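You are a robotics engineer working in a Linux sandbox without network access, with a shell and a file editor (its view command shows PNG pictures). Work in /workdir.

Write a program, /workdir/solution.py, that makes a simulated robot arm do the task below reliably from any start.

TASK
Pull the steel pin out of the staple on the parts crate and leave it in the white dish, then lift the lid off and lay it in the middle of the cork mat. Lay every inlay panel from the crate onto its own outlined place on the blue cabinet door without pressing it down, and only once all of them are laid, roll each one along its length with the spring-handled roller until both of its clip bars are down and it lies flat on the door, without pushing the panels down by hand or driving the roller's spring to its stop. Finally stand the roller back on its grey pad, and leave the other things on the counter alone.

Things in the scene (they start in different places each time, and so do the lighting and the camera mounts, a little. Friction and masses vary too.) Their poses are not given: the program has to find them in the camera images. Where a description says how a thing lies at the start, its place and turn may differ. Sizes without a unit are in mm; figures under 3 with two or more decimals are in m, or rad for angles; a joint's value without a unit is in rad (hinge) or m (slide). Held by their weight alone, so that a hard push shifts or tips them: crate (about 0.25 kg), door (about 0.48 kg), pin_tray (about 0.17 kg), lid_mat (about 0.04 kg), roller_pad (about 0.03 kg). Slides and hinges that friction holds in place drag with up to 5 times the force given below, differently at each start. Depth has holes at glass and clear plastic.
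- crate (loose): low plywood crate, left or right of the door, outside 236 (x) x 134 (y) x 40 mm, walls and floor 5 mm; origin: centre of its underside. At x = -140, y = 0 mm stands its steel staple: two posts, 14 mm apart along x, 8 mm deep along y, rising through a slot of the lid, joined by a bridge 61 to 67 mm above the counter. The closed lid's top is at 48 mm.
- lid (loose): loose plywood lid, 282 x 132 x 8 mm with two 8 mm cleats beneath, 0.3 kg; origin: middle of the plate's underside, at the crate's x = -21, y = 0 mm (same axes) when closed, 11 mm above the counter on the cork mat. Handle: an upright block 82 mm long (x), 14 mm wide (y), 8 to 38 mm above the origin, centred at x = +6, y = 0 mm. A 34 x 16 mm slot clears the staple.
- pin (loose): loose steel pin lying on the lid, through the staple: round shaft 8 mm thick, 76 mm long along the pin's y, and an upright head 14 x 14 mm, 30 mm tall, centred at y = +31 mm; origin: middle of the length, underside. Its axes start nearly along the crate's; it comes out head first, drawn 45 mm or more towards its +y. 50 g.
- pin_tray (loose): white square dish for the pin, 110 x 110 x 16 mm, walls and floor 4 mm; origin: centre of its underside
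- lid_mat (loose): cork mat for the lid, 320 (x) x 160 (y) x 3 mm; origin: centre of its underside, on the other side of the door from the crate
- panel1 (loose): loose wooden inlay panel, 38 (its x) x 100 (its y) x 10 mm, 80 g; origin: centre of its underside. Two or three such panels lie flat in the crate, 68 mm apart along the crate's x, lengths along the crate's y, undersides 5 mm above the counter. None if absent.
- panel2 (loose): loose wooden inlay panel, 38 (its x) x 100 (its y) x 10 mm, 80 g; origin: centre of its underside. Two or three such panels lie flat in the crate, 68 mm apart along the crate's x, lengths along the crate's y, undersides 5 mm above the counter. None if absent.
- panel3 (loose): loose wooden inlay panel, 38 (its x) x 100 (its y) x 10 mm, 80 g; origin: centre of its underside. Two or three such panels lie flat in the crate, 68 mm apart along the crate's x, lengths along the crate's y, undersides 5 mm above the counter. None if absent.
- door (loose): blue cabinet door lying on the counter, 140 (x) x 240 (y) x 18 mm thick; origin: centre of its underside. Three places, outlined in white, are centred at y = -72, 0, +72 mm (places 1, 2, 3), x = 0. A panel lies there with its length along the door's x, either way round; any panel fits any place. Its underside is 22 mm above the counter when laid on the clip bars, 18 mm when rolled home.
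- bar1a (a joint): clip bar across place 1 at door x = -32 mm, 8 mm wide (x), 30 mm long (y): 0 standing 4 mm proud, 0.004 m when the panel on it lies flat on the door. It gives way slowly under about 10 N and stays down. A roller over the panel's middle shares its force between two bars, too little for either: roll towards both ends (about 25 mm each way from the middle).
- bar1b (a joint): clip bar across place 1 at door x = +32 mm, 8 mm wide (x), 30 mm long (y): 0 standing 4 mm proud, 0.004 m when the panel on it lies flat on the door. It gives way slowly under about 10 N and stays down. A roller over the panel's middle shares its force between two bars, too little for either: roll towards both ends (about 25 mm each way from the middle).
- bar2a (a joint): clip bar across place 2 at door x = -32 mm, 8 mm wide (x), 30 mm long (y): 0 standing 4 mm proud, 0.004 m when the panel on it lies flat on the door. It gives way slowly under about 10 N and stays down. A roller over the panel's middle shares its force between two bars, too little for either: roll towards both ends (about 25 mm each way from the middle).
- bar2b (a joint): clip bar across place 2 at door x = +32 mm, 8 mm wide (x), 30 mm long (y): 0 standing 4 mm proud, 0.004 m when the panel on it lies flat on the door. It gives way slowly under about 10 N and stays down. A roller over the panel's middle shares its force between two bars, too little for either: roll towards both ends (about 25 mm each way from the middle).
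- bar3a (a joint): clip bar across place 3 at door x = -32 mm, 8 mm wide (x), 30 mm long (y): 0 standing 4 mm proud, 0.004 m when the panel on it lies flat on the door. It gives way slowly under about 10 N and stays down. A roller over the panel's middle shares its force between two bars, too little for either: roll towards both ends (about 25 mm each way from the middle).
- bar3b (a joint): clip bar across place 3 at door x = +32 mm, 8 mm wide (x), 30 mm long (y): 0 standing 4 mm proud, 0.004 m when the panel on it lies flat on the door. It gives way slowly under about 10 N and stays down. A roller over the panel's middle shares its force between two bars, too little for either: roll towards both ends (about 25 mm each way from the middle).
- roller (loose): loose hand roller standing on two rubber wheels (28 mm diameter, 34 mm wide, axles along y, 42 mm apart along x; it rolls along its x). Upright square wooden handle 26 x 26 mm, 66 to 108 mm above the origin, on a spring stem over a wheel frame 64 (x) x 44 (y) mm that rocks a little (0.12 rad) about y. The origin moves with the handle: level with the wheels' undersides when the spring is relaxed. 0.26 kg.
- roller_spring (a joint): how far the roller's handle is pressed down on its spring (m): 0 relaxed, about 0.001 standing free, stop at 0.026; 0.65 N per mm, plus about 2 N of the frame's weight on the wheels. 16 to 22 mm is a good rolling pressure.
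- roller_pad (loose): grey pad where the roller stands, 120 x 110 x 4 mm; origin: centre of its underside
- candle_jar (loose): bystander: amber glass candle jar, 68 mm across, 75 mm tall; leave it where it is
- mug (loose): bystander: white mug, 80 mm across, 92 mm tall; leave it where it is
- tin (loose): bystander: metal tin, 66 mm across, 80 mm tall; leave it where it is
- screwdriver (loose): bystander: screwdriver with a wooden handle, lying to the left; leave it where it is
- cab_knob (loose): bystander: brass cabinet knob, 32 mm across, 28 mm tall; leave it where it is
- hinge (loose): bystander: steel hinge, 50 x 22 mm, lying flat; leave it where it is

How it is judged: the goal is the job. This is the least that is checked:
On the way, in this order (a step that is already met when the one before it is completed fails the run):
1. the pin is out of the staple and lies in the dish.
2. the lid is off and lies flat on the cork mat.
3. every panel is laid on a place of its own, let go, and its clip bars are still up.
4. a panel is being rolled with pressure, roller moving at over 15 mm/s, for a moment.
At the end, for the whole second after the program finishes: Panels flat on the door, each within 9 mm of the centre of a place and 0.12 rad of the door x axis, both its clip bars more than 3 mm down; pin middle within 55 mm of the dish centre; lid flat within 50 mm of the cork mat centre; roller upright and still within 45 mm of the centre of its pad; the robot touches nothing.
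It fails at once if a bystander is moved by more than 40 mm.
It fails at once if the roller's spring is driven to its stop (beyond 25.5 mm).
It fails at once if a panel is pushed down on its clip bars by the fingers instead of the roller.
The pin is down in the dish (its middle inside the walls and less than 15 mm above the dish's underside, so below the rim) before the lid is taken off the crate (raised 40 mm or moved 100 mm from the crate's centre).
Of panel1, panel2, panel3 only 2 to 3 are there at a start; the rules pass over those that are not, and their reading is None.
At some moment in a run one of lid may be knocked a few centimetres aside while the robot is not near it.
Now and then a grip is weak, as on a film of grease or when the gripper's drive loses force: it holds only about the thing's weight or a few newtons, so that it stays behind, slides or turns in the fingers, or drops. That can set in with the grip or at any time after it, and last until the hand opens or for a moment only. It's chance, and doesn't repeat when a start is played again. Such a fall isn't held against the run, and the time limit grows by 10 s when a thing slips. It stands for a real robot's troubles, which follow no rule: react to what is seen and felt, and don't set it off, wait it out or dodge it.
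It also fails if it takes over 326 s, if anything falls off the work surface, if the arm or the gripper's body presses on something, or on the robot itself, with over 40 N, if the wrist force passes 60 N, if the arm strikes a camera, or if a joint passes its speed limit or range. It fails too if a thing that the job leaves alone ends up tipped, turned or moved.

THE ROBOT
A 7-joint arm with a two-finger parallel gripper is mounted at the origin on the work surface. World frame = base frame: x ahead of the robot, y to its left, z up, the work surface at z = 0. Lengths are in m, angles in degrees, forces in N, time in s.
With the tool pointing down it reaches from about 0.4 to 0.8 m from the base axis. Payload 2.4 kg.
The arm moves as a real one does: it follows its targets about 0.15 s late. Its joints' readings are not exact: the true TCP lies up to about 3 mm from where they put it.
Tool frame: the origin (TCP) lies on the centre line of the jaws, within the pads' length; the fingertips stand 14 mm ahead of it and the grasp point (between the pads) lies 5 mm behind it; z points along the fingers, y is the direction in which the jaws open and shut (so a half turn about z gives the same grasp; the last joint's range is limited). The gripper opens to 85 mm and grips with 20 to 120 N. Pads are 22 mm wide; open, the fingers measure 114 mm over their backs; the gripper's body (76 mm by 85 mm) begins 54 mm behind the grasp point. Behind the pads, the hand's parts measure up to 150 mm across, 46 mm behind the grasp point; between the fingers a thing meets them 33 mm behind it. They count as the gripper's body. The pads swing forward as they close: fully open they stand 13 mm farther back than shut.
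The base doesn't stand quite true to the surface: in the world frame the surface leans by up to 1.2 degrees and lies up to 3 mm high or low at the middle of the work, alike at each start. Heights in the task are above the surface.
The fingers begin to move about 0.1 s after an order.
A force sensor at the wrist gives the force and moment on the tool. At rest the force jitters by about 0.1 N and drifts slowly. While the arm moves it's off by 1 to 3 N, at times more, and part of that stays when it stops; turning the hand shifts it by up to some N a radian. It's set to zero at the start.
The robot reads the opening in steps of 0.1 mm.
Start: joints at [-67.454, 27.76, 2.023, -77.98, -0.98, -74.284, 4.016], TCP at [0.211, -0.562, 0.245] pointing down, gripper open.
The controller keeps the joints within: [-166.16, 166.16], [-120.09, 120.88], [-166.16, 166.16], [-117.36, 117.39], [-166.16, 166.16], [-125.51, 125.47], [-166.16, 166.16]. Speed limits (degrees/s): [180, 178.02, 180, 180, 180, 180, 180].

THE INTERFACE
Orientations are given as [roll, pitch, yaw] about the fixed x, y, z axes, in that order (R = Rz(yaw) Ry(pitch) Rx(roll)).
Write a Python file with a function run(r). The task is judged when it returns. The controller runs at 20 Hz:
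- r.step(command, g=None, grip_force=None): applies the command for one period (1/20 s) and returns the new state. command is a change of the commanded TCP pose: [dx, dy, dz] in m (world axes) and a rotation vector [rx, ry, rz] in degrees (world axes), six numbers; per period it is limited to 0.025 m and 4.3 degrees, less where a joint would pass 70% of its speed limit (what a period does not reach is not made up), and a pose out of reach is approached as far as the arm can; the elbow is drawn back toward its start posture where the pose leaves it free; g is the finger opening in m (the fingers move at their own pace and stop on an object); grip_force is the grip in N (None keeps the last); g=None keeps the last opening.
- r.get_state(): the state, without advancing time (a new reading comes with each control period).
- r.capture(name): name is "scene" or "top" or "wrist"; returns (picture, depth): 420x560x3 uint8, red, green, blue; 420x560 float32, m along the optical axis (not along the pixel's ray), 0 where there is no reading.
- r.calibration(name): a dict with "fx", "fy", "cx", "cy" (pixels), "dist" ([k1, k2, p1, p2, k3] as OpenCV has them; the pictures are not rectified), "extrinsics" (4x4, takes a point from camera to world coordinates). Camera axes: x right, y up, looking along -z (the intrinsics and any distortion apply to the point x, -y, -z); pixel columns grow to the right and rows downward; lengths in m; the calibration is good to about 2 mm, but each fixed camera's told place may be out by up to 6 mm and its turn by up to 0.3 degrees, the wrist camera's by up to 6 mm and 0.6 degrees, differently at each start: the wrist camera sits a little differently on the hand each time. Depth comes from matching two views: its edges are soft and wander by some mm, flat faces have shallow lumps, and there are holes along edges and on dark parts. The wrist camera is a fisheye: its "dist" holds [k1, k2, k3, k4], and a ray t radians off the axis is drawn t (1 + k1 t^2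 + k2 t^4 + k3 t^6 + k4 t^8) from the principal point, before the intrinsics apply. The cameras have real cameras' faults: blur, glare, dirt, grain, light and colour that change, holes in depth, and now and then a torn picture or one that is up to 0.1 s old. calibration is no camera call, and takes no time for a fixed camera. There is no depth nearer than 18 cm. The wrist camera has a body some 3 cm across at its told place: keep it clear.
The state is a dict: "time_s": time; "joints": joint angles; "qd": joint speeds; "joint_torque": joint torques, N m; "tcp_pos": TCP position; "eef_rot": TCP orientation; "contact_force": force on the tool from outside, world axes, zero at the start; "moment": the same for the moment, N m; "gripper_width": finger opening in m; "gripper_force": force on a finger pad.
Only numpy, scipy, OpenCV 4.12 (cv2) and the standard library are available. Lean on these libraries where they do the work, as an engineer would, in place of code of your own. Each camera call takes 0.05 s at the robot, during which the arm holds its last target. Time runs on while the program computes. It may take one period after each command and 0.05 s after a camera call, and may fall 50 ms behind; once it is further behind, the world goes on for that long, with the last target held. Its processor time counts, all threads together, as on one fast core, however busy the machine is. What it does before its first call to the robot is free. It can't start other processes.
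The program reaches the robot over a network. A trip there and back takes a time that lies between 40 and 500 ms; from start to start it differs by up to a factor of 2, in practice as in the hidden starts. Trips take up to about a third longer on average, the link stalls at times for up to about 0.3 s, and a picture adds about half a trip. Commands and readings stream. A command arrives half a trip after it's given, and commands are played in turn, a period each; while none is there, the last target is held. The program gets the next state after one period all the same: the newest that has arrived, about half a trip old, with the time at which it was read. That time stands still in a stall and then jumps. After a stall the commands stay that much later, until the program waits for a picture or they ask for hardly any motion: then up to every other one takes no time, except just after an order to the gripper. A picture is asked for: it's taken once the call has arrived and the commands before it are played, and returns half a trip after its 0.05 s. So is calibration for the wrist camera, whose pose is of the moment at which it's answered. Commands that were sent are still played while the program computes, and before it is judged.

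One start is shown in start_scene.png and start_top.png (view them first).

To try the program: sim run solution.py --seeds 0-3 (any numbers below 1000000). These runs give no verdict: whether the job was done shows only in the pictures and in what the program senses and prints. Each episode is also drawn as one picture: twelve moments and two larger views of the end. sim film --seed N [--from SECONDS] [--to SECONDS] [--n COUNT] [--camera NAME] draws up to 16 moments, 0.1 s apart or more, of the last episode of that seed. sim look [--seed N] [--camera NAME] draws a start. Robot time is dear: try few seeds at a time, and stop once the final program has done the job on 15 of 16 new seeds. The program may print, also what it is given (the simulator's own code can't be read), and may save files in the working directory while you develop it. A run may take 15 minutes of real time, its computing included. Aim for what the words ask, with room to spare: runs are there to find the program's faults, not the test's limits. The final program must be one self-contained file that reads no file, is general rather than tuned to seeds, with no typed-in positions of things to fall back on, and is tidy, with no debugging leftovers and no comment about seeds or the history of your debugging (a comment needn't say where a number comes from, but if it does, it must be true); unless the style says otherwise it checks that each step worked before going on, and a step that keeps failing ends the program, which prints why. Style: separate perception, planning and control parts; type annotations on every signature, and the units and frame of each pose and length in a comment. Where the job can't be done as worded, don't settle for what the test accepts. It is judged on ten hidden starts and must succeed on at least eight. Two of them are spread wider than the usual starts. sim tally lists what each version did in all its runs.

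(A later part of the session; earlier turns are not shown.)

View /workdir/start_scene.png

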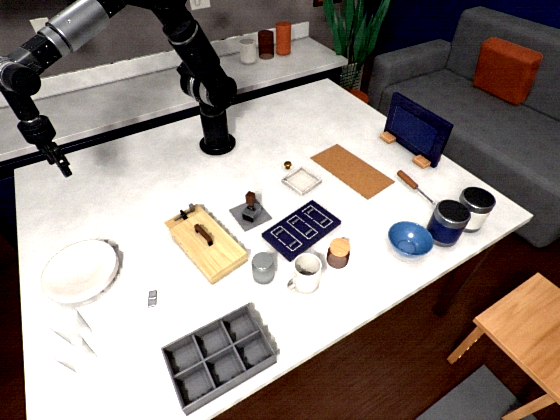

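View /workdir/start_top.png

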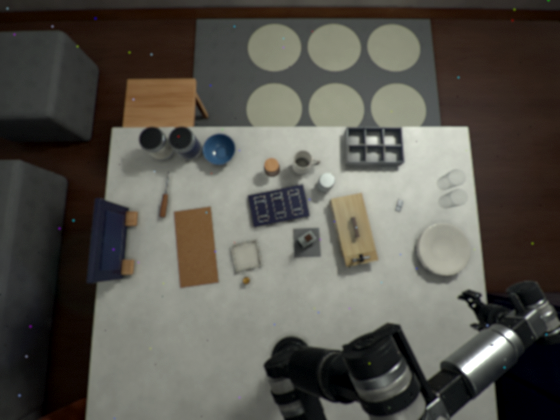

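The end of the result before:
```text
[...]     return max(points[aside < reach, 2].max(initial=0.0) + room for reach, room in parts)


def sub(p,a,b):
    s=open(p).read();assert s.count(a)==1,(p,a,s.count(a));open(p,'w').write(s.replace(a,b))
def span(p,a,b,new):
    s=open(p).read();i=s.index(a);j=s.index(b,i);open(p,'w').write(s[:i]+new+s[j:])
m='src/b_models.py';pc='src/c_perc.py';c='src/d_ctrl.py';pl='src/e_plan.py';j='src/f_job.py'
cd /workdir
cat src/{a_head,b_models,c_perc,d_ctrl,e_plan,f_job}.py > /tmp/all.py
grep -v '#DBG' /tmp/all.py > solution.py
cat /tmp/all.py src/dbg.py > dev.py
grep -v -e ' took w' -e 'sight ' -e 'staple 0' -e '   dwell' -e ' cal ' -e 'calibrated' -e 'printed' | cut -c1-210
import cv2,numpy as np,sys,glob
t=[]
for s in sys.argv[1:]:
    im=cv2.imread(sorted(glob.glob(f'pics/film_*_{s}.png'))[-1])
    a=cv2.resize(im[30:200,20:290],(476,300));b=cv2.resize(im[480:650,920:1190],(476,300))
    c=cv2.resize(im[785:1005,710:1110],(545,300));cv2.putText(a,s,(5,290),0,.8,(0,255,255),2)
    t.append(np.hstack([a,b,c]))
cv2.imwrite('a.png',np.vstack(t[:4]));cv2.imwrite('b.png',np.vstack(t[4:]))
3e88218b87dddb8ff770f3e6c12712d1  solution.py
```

```bash
cd /workdir && sed -n 268,455p src/f_job.py; ls *.log *.txt 2>/dev/null; cat tl.py; cat src/dbg.py
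```

```text
        view, self.layout.dish = self.sight("dish", DISH, easiest(self.layout.dish, 4), 0.25, np.pi / 2)
        return lies_in_dish(view, self.layout.dish)

    def stow_pin(self, closed: bool) -> None:
        """See to it that the pin lies in the dish; `closed` says that the lid is still on the crate."""
        layout = self.layout
        for attempt in range(TRIES + 1):
            if (attempt == 0 or apart(self.let_go, layout.dish) < 0.2) and self.pin_in_dish():
                self.say("the pin lies in the dish")
                return
            if attempt == TRIES:
                raise StepFailed("the pin could not be brought to the dish")
            at_crate = closed and (attempt == 0 or apart(self.let_go, layout.staple()) < 0.11)
            view, pin, shape = (at_crate and self.find_pin_at_staple()) or self.find_loose_pin()
            grasp = clearest(view, pin, pin_grasps(shape))
            grasp, goal = plan_transfer(pin, grasp, layout.dish @ pose(z=DISH_FLOOR), 4)
            if self.take(shape, pin, grasp) and self.draw_pin(pin):
                self.put(goal @ pose(-shape[0].centre[0], -0.004), limit=1.5, overrun=0.002)

    # ---- Lid --------------------------------------------------------------------------

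    def lay_lid(self) -> None:
        """See to it that the lid lies flat in the middle of the mat."""
        layout = self.layout
        for attempt in range(TRIES + 1):
            view, counter = self.find_lid([layout.lid, layout.mat, layout.crate, layout.door])
            if apart(layout.lid, layout.mat) < 0.12:
                mat = locate(view, MAT, onto(counter, layout.mat), 0.05, 0.5)
                self.say(f'mat {mat.score:.2f} moved {apart(mat.pose,layout.mat):.4f} lid off {apart(mat.pose,layout.lid):.4f}') #DBG
                layout.mat = mat.pose if mat.score > 0.25 else onto(counter, layout.mat)
                offset = relative(layout.mat, layout.lid)
                flat = abs(offset[2, 3] - LID_ON_MAT) < 0.003 and lean(layout.mat, layout.lid) < 0.025
                self.say(f"the lid is {1000 * apart(layout.lid, layout.mat):.0f} mm from the middle of the mat")
                if flat and apart(layout.lid, layout.mat) < CENTRED and abs(wrap(yaw_of(offset), np.pi)) < 0.15:
                    return
            if attempt == TRIES:
                raise StepFailed("the lid could not be laid on the mat")
            grasp, goal = plan_transfer(layout.lid, LID_GRASP, layout.mat @ pose(z=LID_ON_MAT), 2)
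            if self.take(LID, layout.lid, grasp) and self.lift_free(height=0.032, limit=12.0):
                self.put(goal, limit=2.5, overrun=0.002)
            layout.lid = onto(layout.counter, self.let_go @ np.linalg.inv(grasp.hand), LID_CLOSED)

    # ---- Panels -----------------------------------------------------------------------

    def places(self) -> list[Pose]:
        """A panel's pose on the clip bars of each place."""
        return [self.layout.door @ pose(0, y, DOOR_TOP + BAR_PROUD, np.pi / 2) for y in PLACE_YS]

    def look_at_door(self) -> tuple[View, list[Pose]]:
        """Update the door's pose; returns the view and the panels on or beside the door."""
        for attempt in range(TRIES):
            view, counter = self.look(self.layout.door, DOOR_TOP, 0.27 + 0.02 * attempt)
            door = locate(view, DOOR, onto(counter, self.layout.door), 0.03, 0.3)
            if door.score > 0.45:
                self.layout.door = door.pose
                found = find_plates(view, PANEL, 0.5)
                self.say(f'door {door.score:.2f} '+' | '.join(f'{m.score:.2f} {relative(door.pose,m.pose)[:3,3].round(4)*1000} {wrap(yaw_of(relative(door.pose,m.pose))-np.pi/2,np.pi):.3f} l{lean(door.pose,m.pose):.3f}' for m in found)) #DBG
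                return view, [match.pose for match in found if apart(match.pose, door.pose) < 0.16]
        raise StepFailed("the wrist camera does not find the door")

    def in_place(self, panel: Pose, room: float) -> bool:
        """Whether a panel lies on a place, within `room` (m) of its centre and about as well in turn."""
        offsets = [relative(place, panel) for place in self.places()]
        askew = abs(wrap(yaw_of(offsets[0]), np.pi)) * 0.75 * PANEL_LENGTH      # m, a turn weighed like a shift
        return askew < room and any(np.hypot(*each[:2, 3]) < room and each[2, 3] < 0.002 for each in offsets)

    def describe(self, panels: Sequence[Pose]) -> str:
        """How well the panels lie, in words."""
        off = max(min(apart(panel, place) for place in self.places()) for panel in panels)
        heights = [1000 * (relative(self.layout.door, panel)[2, 3] - DOOR_TOP) for panel in panels]
        return f"up to {1000 * off:.1f} mm off centre and {min(heights):.1f} to {max(heights):.1f} mm above the door"

    def look_in_crate(self, distance: float) -> tuple[View, list[Pose]]:
        """Update the crate's pose; returns the view and the panels in it."""
        view, counter = self.look(self.layout.crate @ pose(yaw=np.pi / 2), 0.015, distance)
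        crate = locate(view, CRATE, onto(counter, self.layout.crate), 0.05, 0.5)
        if crate.score > 0.4:
            self.layout.crate = crate.pose
        found = find_plates(view, PANEL, 0.5)
        self.say(f'crate {crate.score:.2f} '+' | '.join(f'{m.score:.2f} {relative(crate.pose,m.pose)[:3,3].round(4)*1000} l{lean(crate.pose,m.pose):.3f}' for m in found)) #DBG
        return view, [match.pose for match in found if apart(match.pose, self.layout.crate) < 0.14]

    def find_stray_panels(self) -> tuple[View, list[Pose]]:
        """Look for a fallen panel where the hand last let go, then between the crate and the door."""
        between = self.layout.door.copy()
        between[:3, 3] = (self.layout.door[:3, 3] + self.layout.crate[:3, 3]) / 2
        for spot in (self.let_go, between, between @ pose(yaw=np.pi / 2), self.layout.door @ pose(yaw=np.pi / 2)):
            view, _ = self.look(spot, 0.02, 0.34)
            strays = [match.pose for match in find_plates(view, PANEL, 0.45) if not self.in_place(match.pose, STILL_LAID)]
            self.say(f'strays {[p[:3,3] for p in strays]}') #DBG
            if strays:
                return view, strays
        raise StepFailed("a panel is nowhere to be seen")

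    def sort_panels(self, room: float) -> tuple[View, list[Pose], list[Pose]]:
        """A view of the door, the panels within `room` (m) of a place, and the other panels near it."""
        view, panels = self.look_at_door()
        return (view, [panel for panel in panels if self.in_place(panel, room)],
                [panel for panel in panels if not self.in_place(panel, room)])

    def move_panel(self, view: View, panel: Pose, laid: Sequence[Pose]) -> None:
        """Take a panel that the view shows to a free place."""
        layout = self.layout
        if apart(panel, view.camera) > 0.11 or lean(panel, layout.counter) > 0.05:
            view, _ = self.look(panel @ pose(yaw=np.pi / 2), self.level(panel), 0.27)
            panel = align(view, PANEL, seat(view, PANEL[0], panel)).pose
        free = [place for place in self.places() if all(apart(place, other) > 0.03 for other in laid)]
        if apart(panel, layout.door) < 0.14:
            place = min(free, key=lambda place: apart(place, panel))
        else:
            place = max(free, key=lambda place: apart(place, layout.crate))
        grasp, goal = plan_transfer(panel, clearest(view, panel, panel_grasps()), place, 2)
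        if self.take(PANEL, panel, grasp):
            self.put(goal, limit=1.5, overrun=0.0009)

    def lay_panels(self) -> list[Pose]:
        """Lay every panel on a place of its own. Returns their poses there."""
        count = FEWEST_PANELS
        laid: list[Pose] = []
        loose: list[Pose] = []
        for _ in range(len(PLACE_YS) + 2 * TRIES):
            full = len(laid) >= len(PLACE_YS)
            for distance in (0.28, 0.32):   # an empty crate gets a second look
                if not loose and not full:
                    view, loose = self.look_in_crate(distance)
                    count = min(len(PLACE_YS), max(count, len(laid) + len(loose)))
            if full or (not loose and len(laid) >= count):
                self.say(f"{len(laid)} panels are laid, {self.describe(laid)}")
                return laid
            if not loose:
                view, loose = self.find_stray_panels()
            self.move_panel(view, max(loose, key=lambda panel: round(self.level(panel) / 0.005)), laid)
            view, laid, loose = self.sort_panels(LAID)
        raise StepFailed("the panels could not all be laid")

    # ---- Roller -----------------------------------------------------------------------

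    def find_roller(self) -> tuple[View, Pose]:
        """Update the pose of the standing roller; returns the view and the counter in it."""
        layout = self.layout
        spot = layout.roller
        for attempt in range(TRIES):
            view, counter = self.look(easiest(spot, 4), self.level(spot) + ROLLER_TOP, 0.22 + 0.03 * attempt)
            found = [match.pose for match in find_plates(view, ROLLER, 0.35) if lean(match.pose, counter) < 0.3]
            if found:
                spot = found[0]
                if lean(spot, counter) < 0.06:
                    top = spot @ pose(z=ROLLER_TOP)
                    spot = onto(counter, top, relative(counter, top)[2, 3] - ROLLER_TOP)
                match = locate(view, ROLLER, spot, 0.006, np.pi)
                self.say(f'roller {match.score:.2f} {match.pose[:3,3]} h {relative(counter,match.pose)[2,3]:.4f} lean {lean(found[0],counter):.3f}') #DBG
                if match.score > 0.4 and apart(match.pose, view.camera) < 0.07:
                    layout.roller = match.pose
                    return view, counter
        raise StepFailed("the roller is not seen standing")

    def take_roller(self, seen: bool = False) -> None:
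        """Grip the roller by its handle, wherever it stands; `seen` says that it has just been looked at."""
        for attempt in range(TRIES):
            if attempt or not seen:
                self.find_roller()
            grasp, _ = plan_transfer(self.layout.roller, ROLLER_GRASP, self.layout.door, 2)
            if self.take(ROLLER, self.layout.roller, grasp):
                return
        raise StepFailed("the roller could not be gripped")

    def roll(self, panel: Pose, dwell: float) -> bool:
        """Roll a panel to both its ends with the held roller, staying at each for `dwell` (s) or more.
        Each end is visited twice: while the other is up, the panel's tip meets the door too early.
        Returns False if the roller slipped."""
        arm, grasp = self.arm, self.held[1]
        flat = onto(self.layout.door, panel @ pose(yaw=np.pi / 2), DOOR_TOP + PANEL_THICK)
        home = nearest_turn(flat @ grasp.hand, arm.target)
        proud = float(np.clip(relative(flat, panel)[2, 3] + PANEL_THICK, 0, BAR_PROUD))
        if self.travel(home @ pose(z=proud + 0.012)):
            hanging = float(arm.hold(0.15)[2])
            touch = arm.feel(home @ pose(z=-0.012), limit=3.5, overrun=0.005)
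            press = Press(arm, home, hanging)
            self.say(f'roll touch {touch is not None} squeeze {press.squeeze()*1000:.1f} surface {press.surface()*1000:.1f} proud {proud*1000:.1f}') #DBG
            if touch is not None and max(-0.002, proud - 0.004) < press.surface() < proud + 0.003:
                press.start(press.surface())
                if all(press.roll_to(end) and press.dwell(dwell) for end in (STROKE, -STROKE) * 2):
                    arm.move(home @ pose(0, press.along, BAR_PROUD), NEAR)
                    return True
            self.say("the roller has slid in the fingers")
            if not self.slipped():
                self.regrip(home @ pose(0, press.along, 0.75 * proud))
            if self.slipped():
f1.txt
f2.txt
o1.txt
from dl import *
R=pickle.load(open(f'data/run_{sys.argv[1]}.pkl','rb'));a,b=map(float,sys.argv[2:4]);k=int(sys.argv[4]) if len(sys.argv)>4 else 1
for s,c,g in R['log'][::k]:
    if a<=s['time_s']<=b:print('%.2f'%s['time_s'],(s['tcp_pos']*1000).round(1),s['contact_force'].round(1),'w%.1f'%(s['gripper_width']*1000),'gf%.0f'%s['gripper_force'],(np.array(c[:3])*1000).round(2),'qd%.1f'%np.abs(s['qd']).max(),g if g is not None else '')

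import pickle as _pk, time as _time
SCORES=[]
np.set_printoptions(precision=4,suppress=True,linewidth=170)
class _Spy:
    def __init__(s,r): s.r=r; s.log=[]; s.views=[]; s.key=None; s.g=None
    def step(s,c,g=None,grip_force=None):
        st=s.r.step(c,g=g,grip_force=grip_force); s.log.append((st,list(c),g)); return st
    def get_state(s): return s.r.get_state()
    def calibration(s,n):
        c=s.r.calibration(n)
        if n=='top' and s.key is None: s.key='%05d'%(int(abs(c['extrinsics'][0,3])*1e7)%100000)
        if n=='wrist': s.wc=c
        return c
    def capture(s,n):
        im,d=s.r.capture(n); s.im,s.d=im,d; return im,d
_w=Cameras.wrist
def _wrist(self):
    v=_w(self); r=self.arm.robot
    r.views.append(dict(im=r.im,d=r.d,cam=v.camera,t=self.arm.time(),hand=self.arm.hand())); return v
Cameras.wrist=_wrist
_run=run
def run(r):
    global SPY
    SPY=s=_Spy(r)
    try: _run(s)
    finally:
        print('KEY',s.key); _pk.dump(dict(log=s.log,views=s.views,wc=s.wc),open(f'data/run_{s.key}.pkl','wb'))
```

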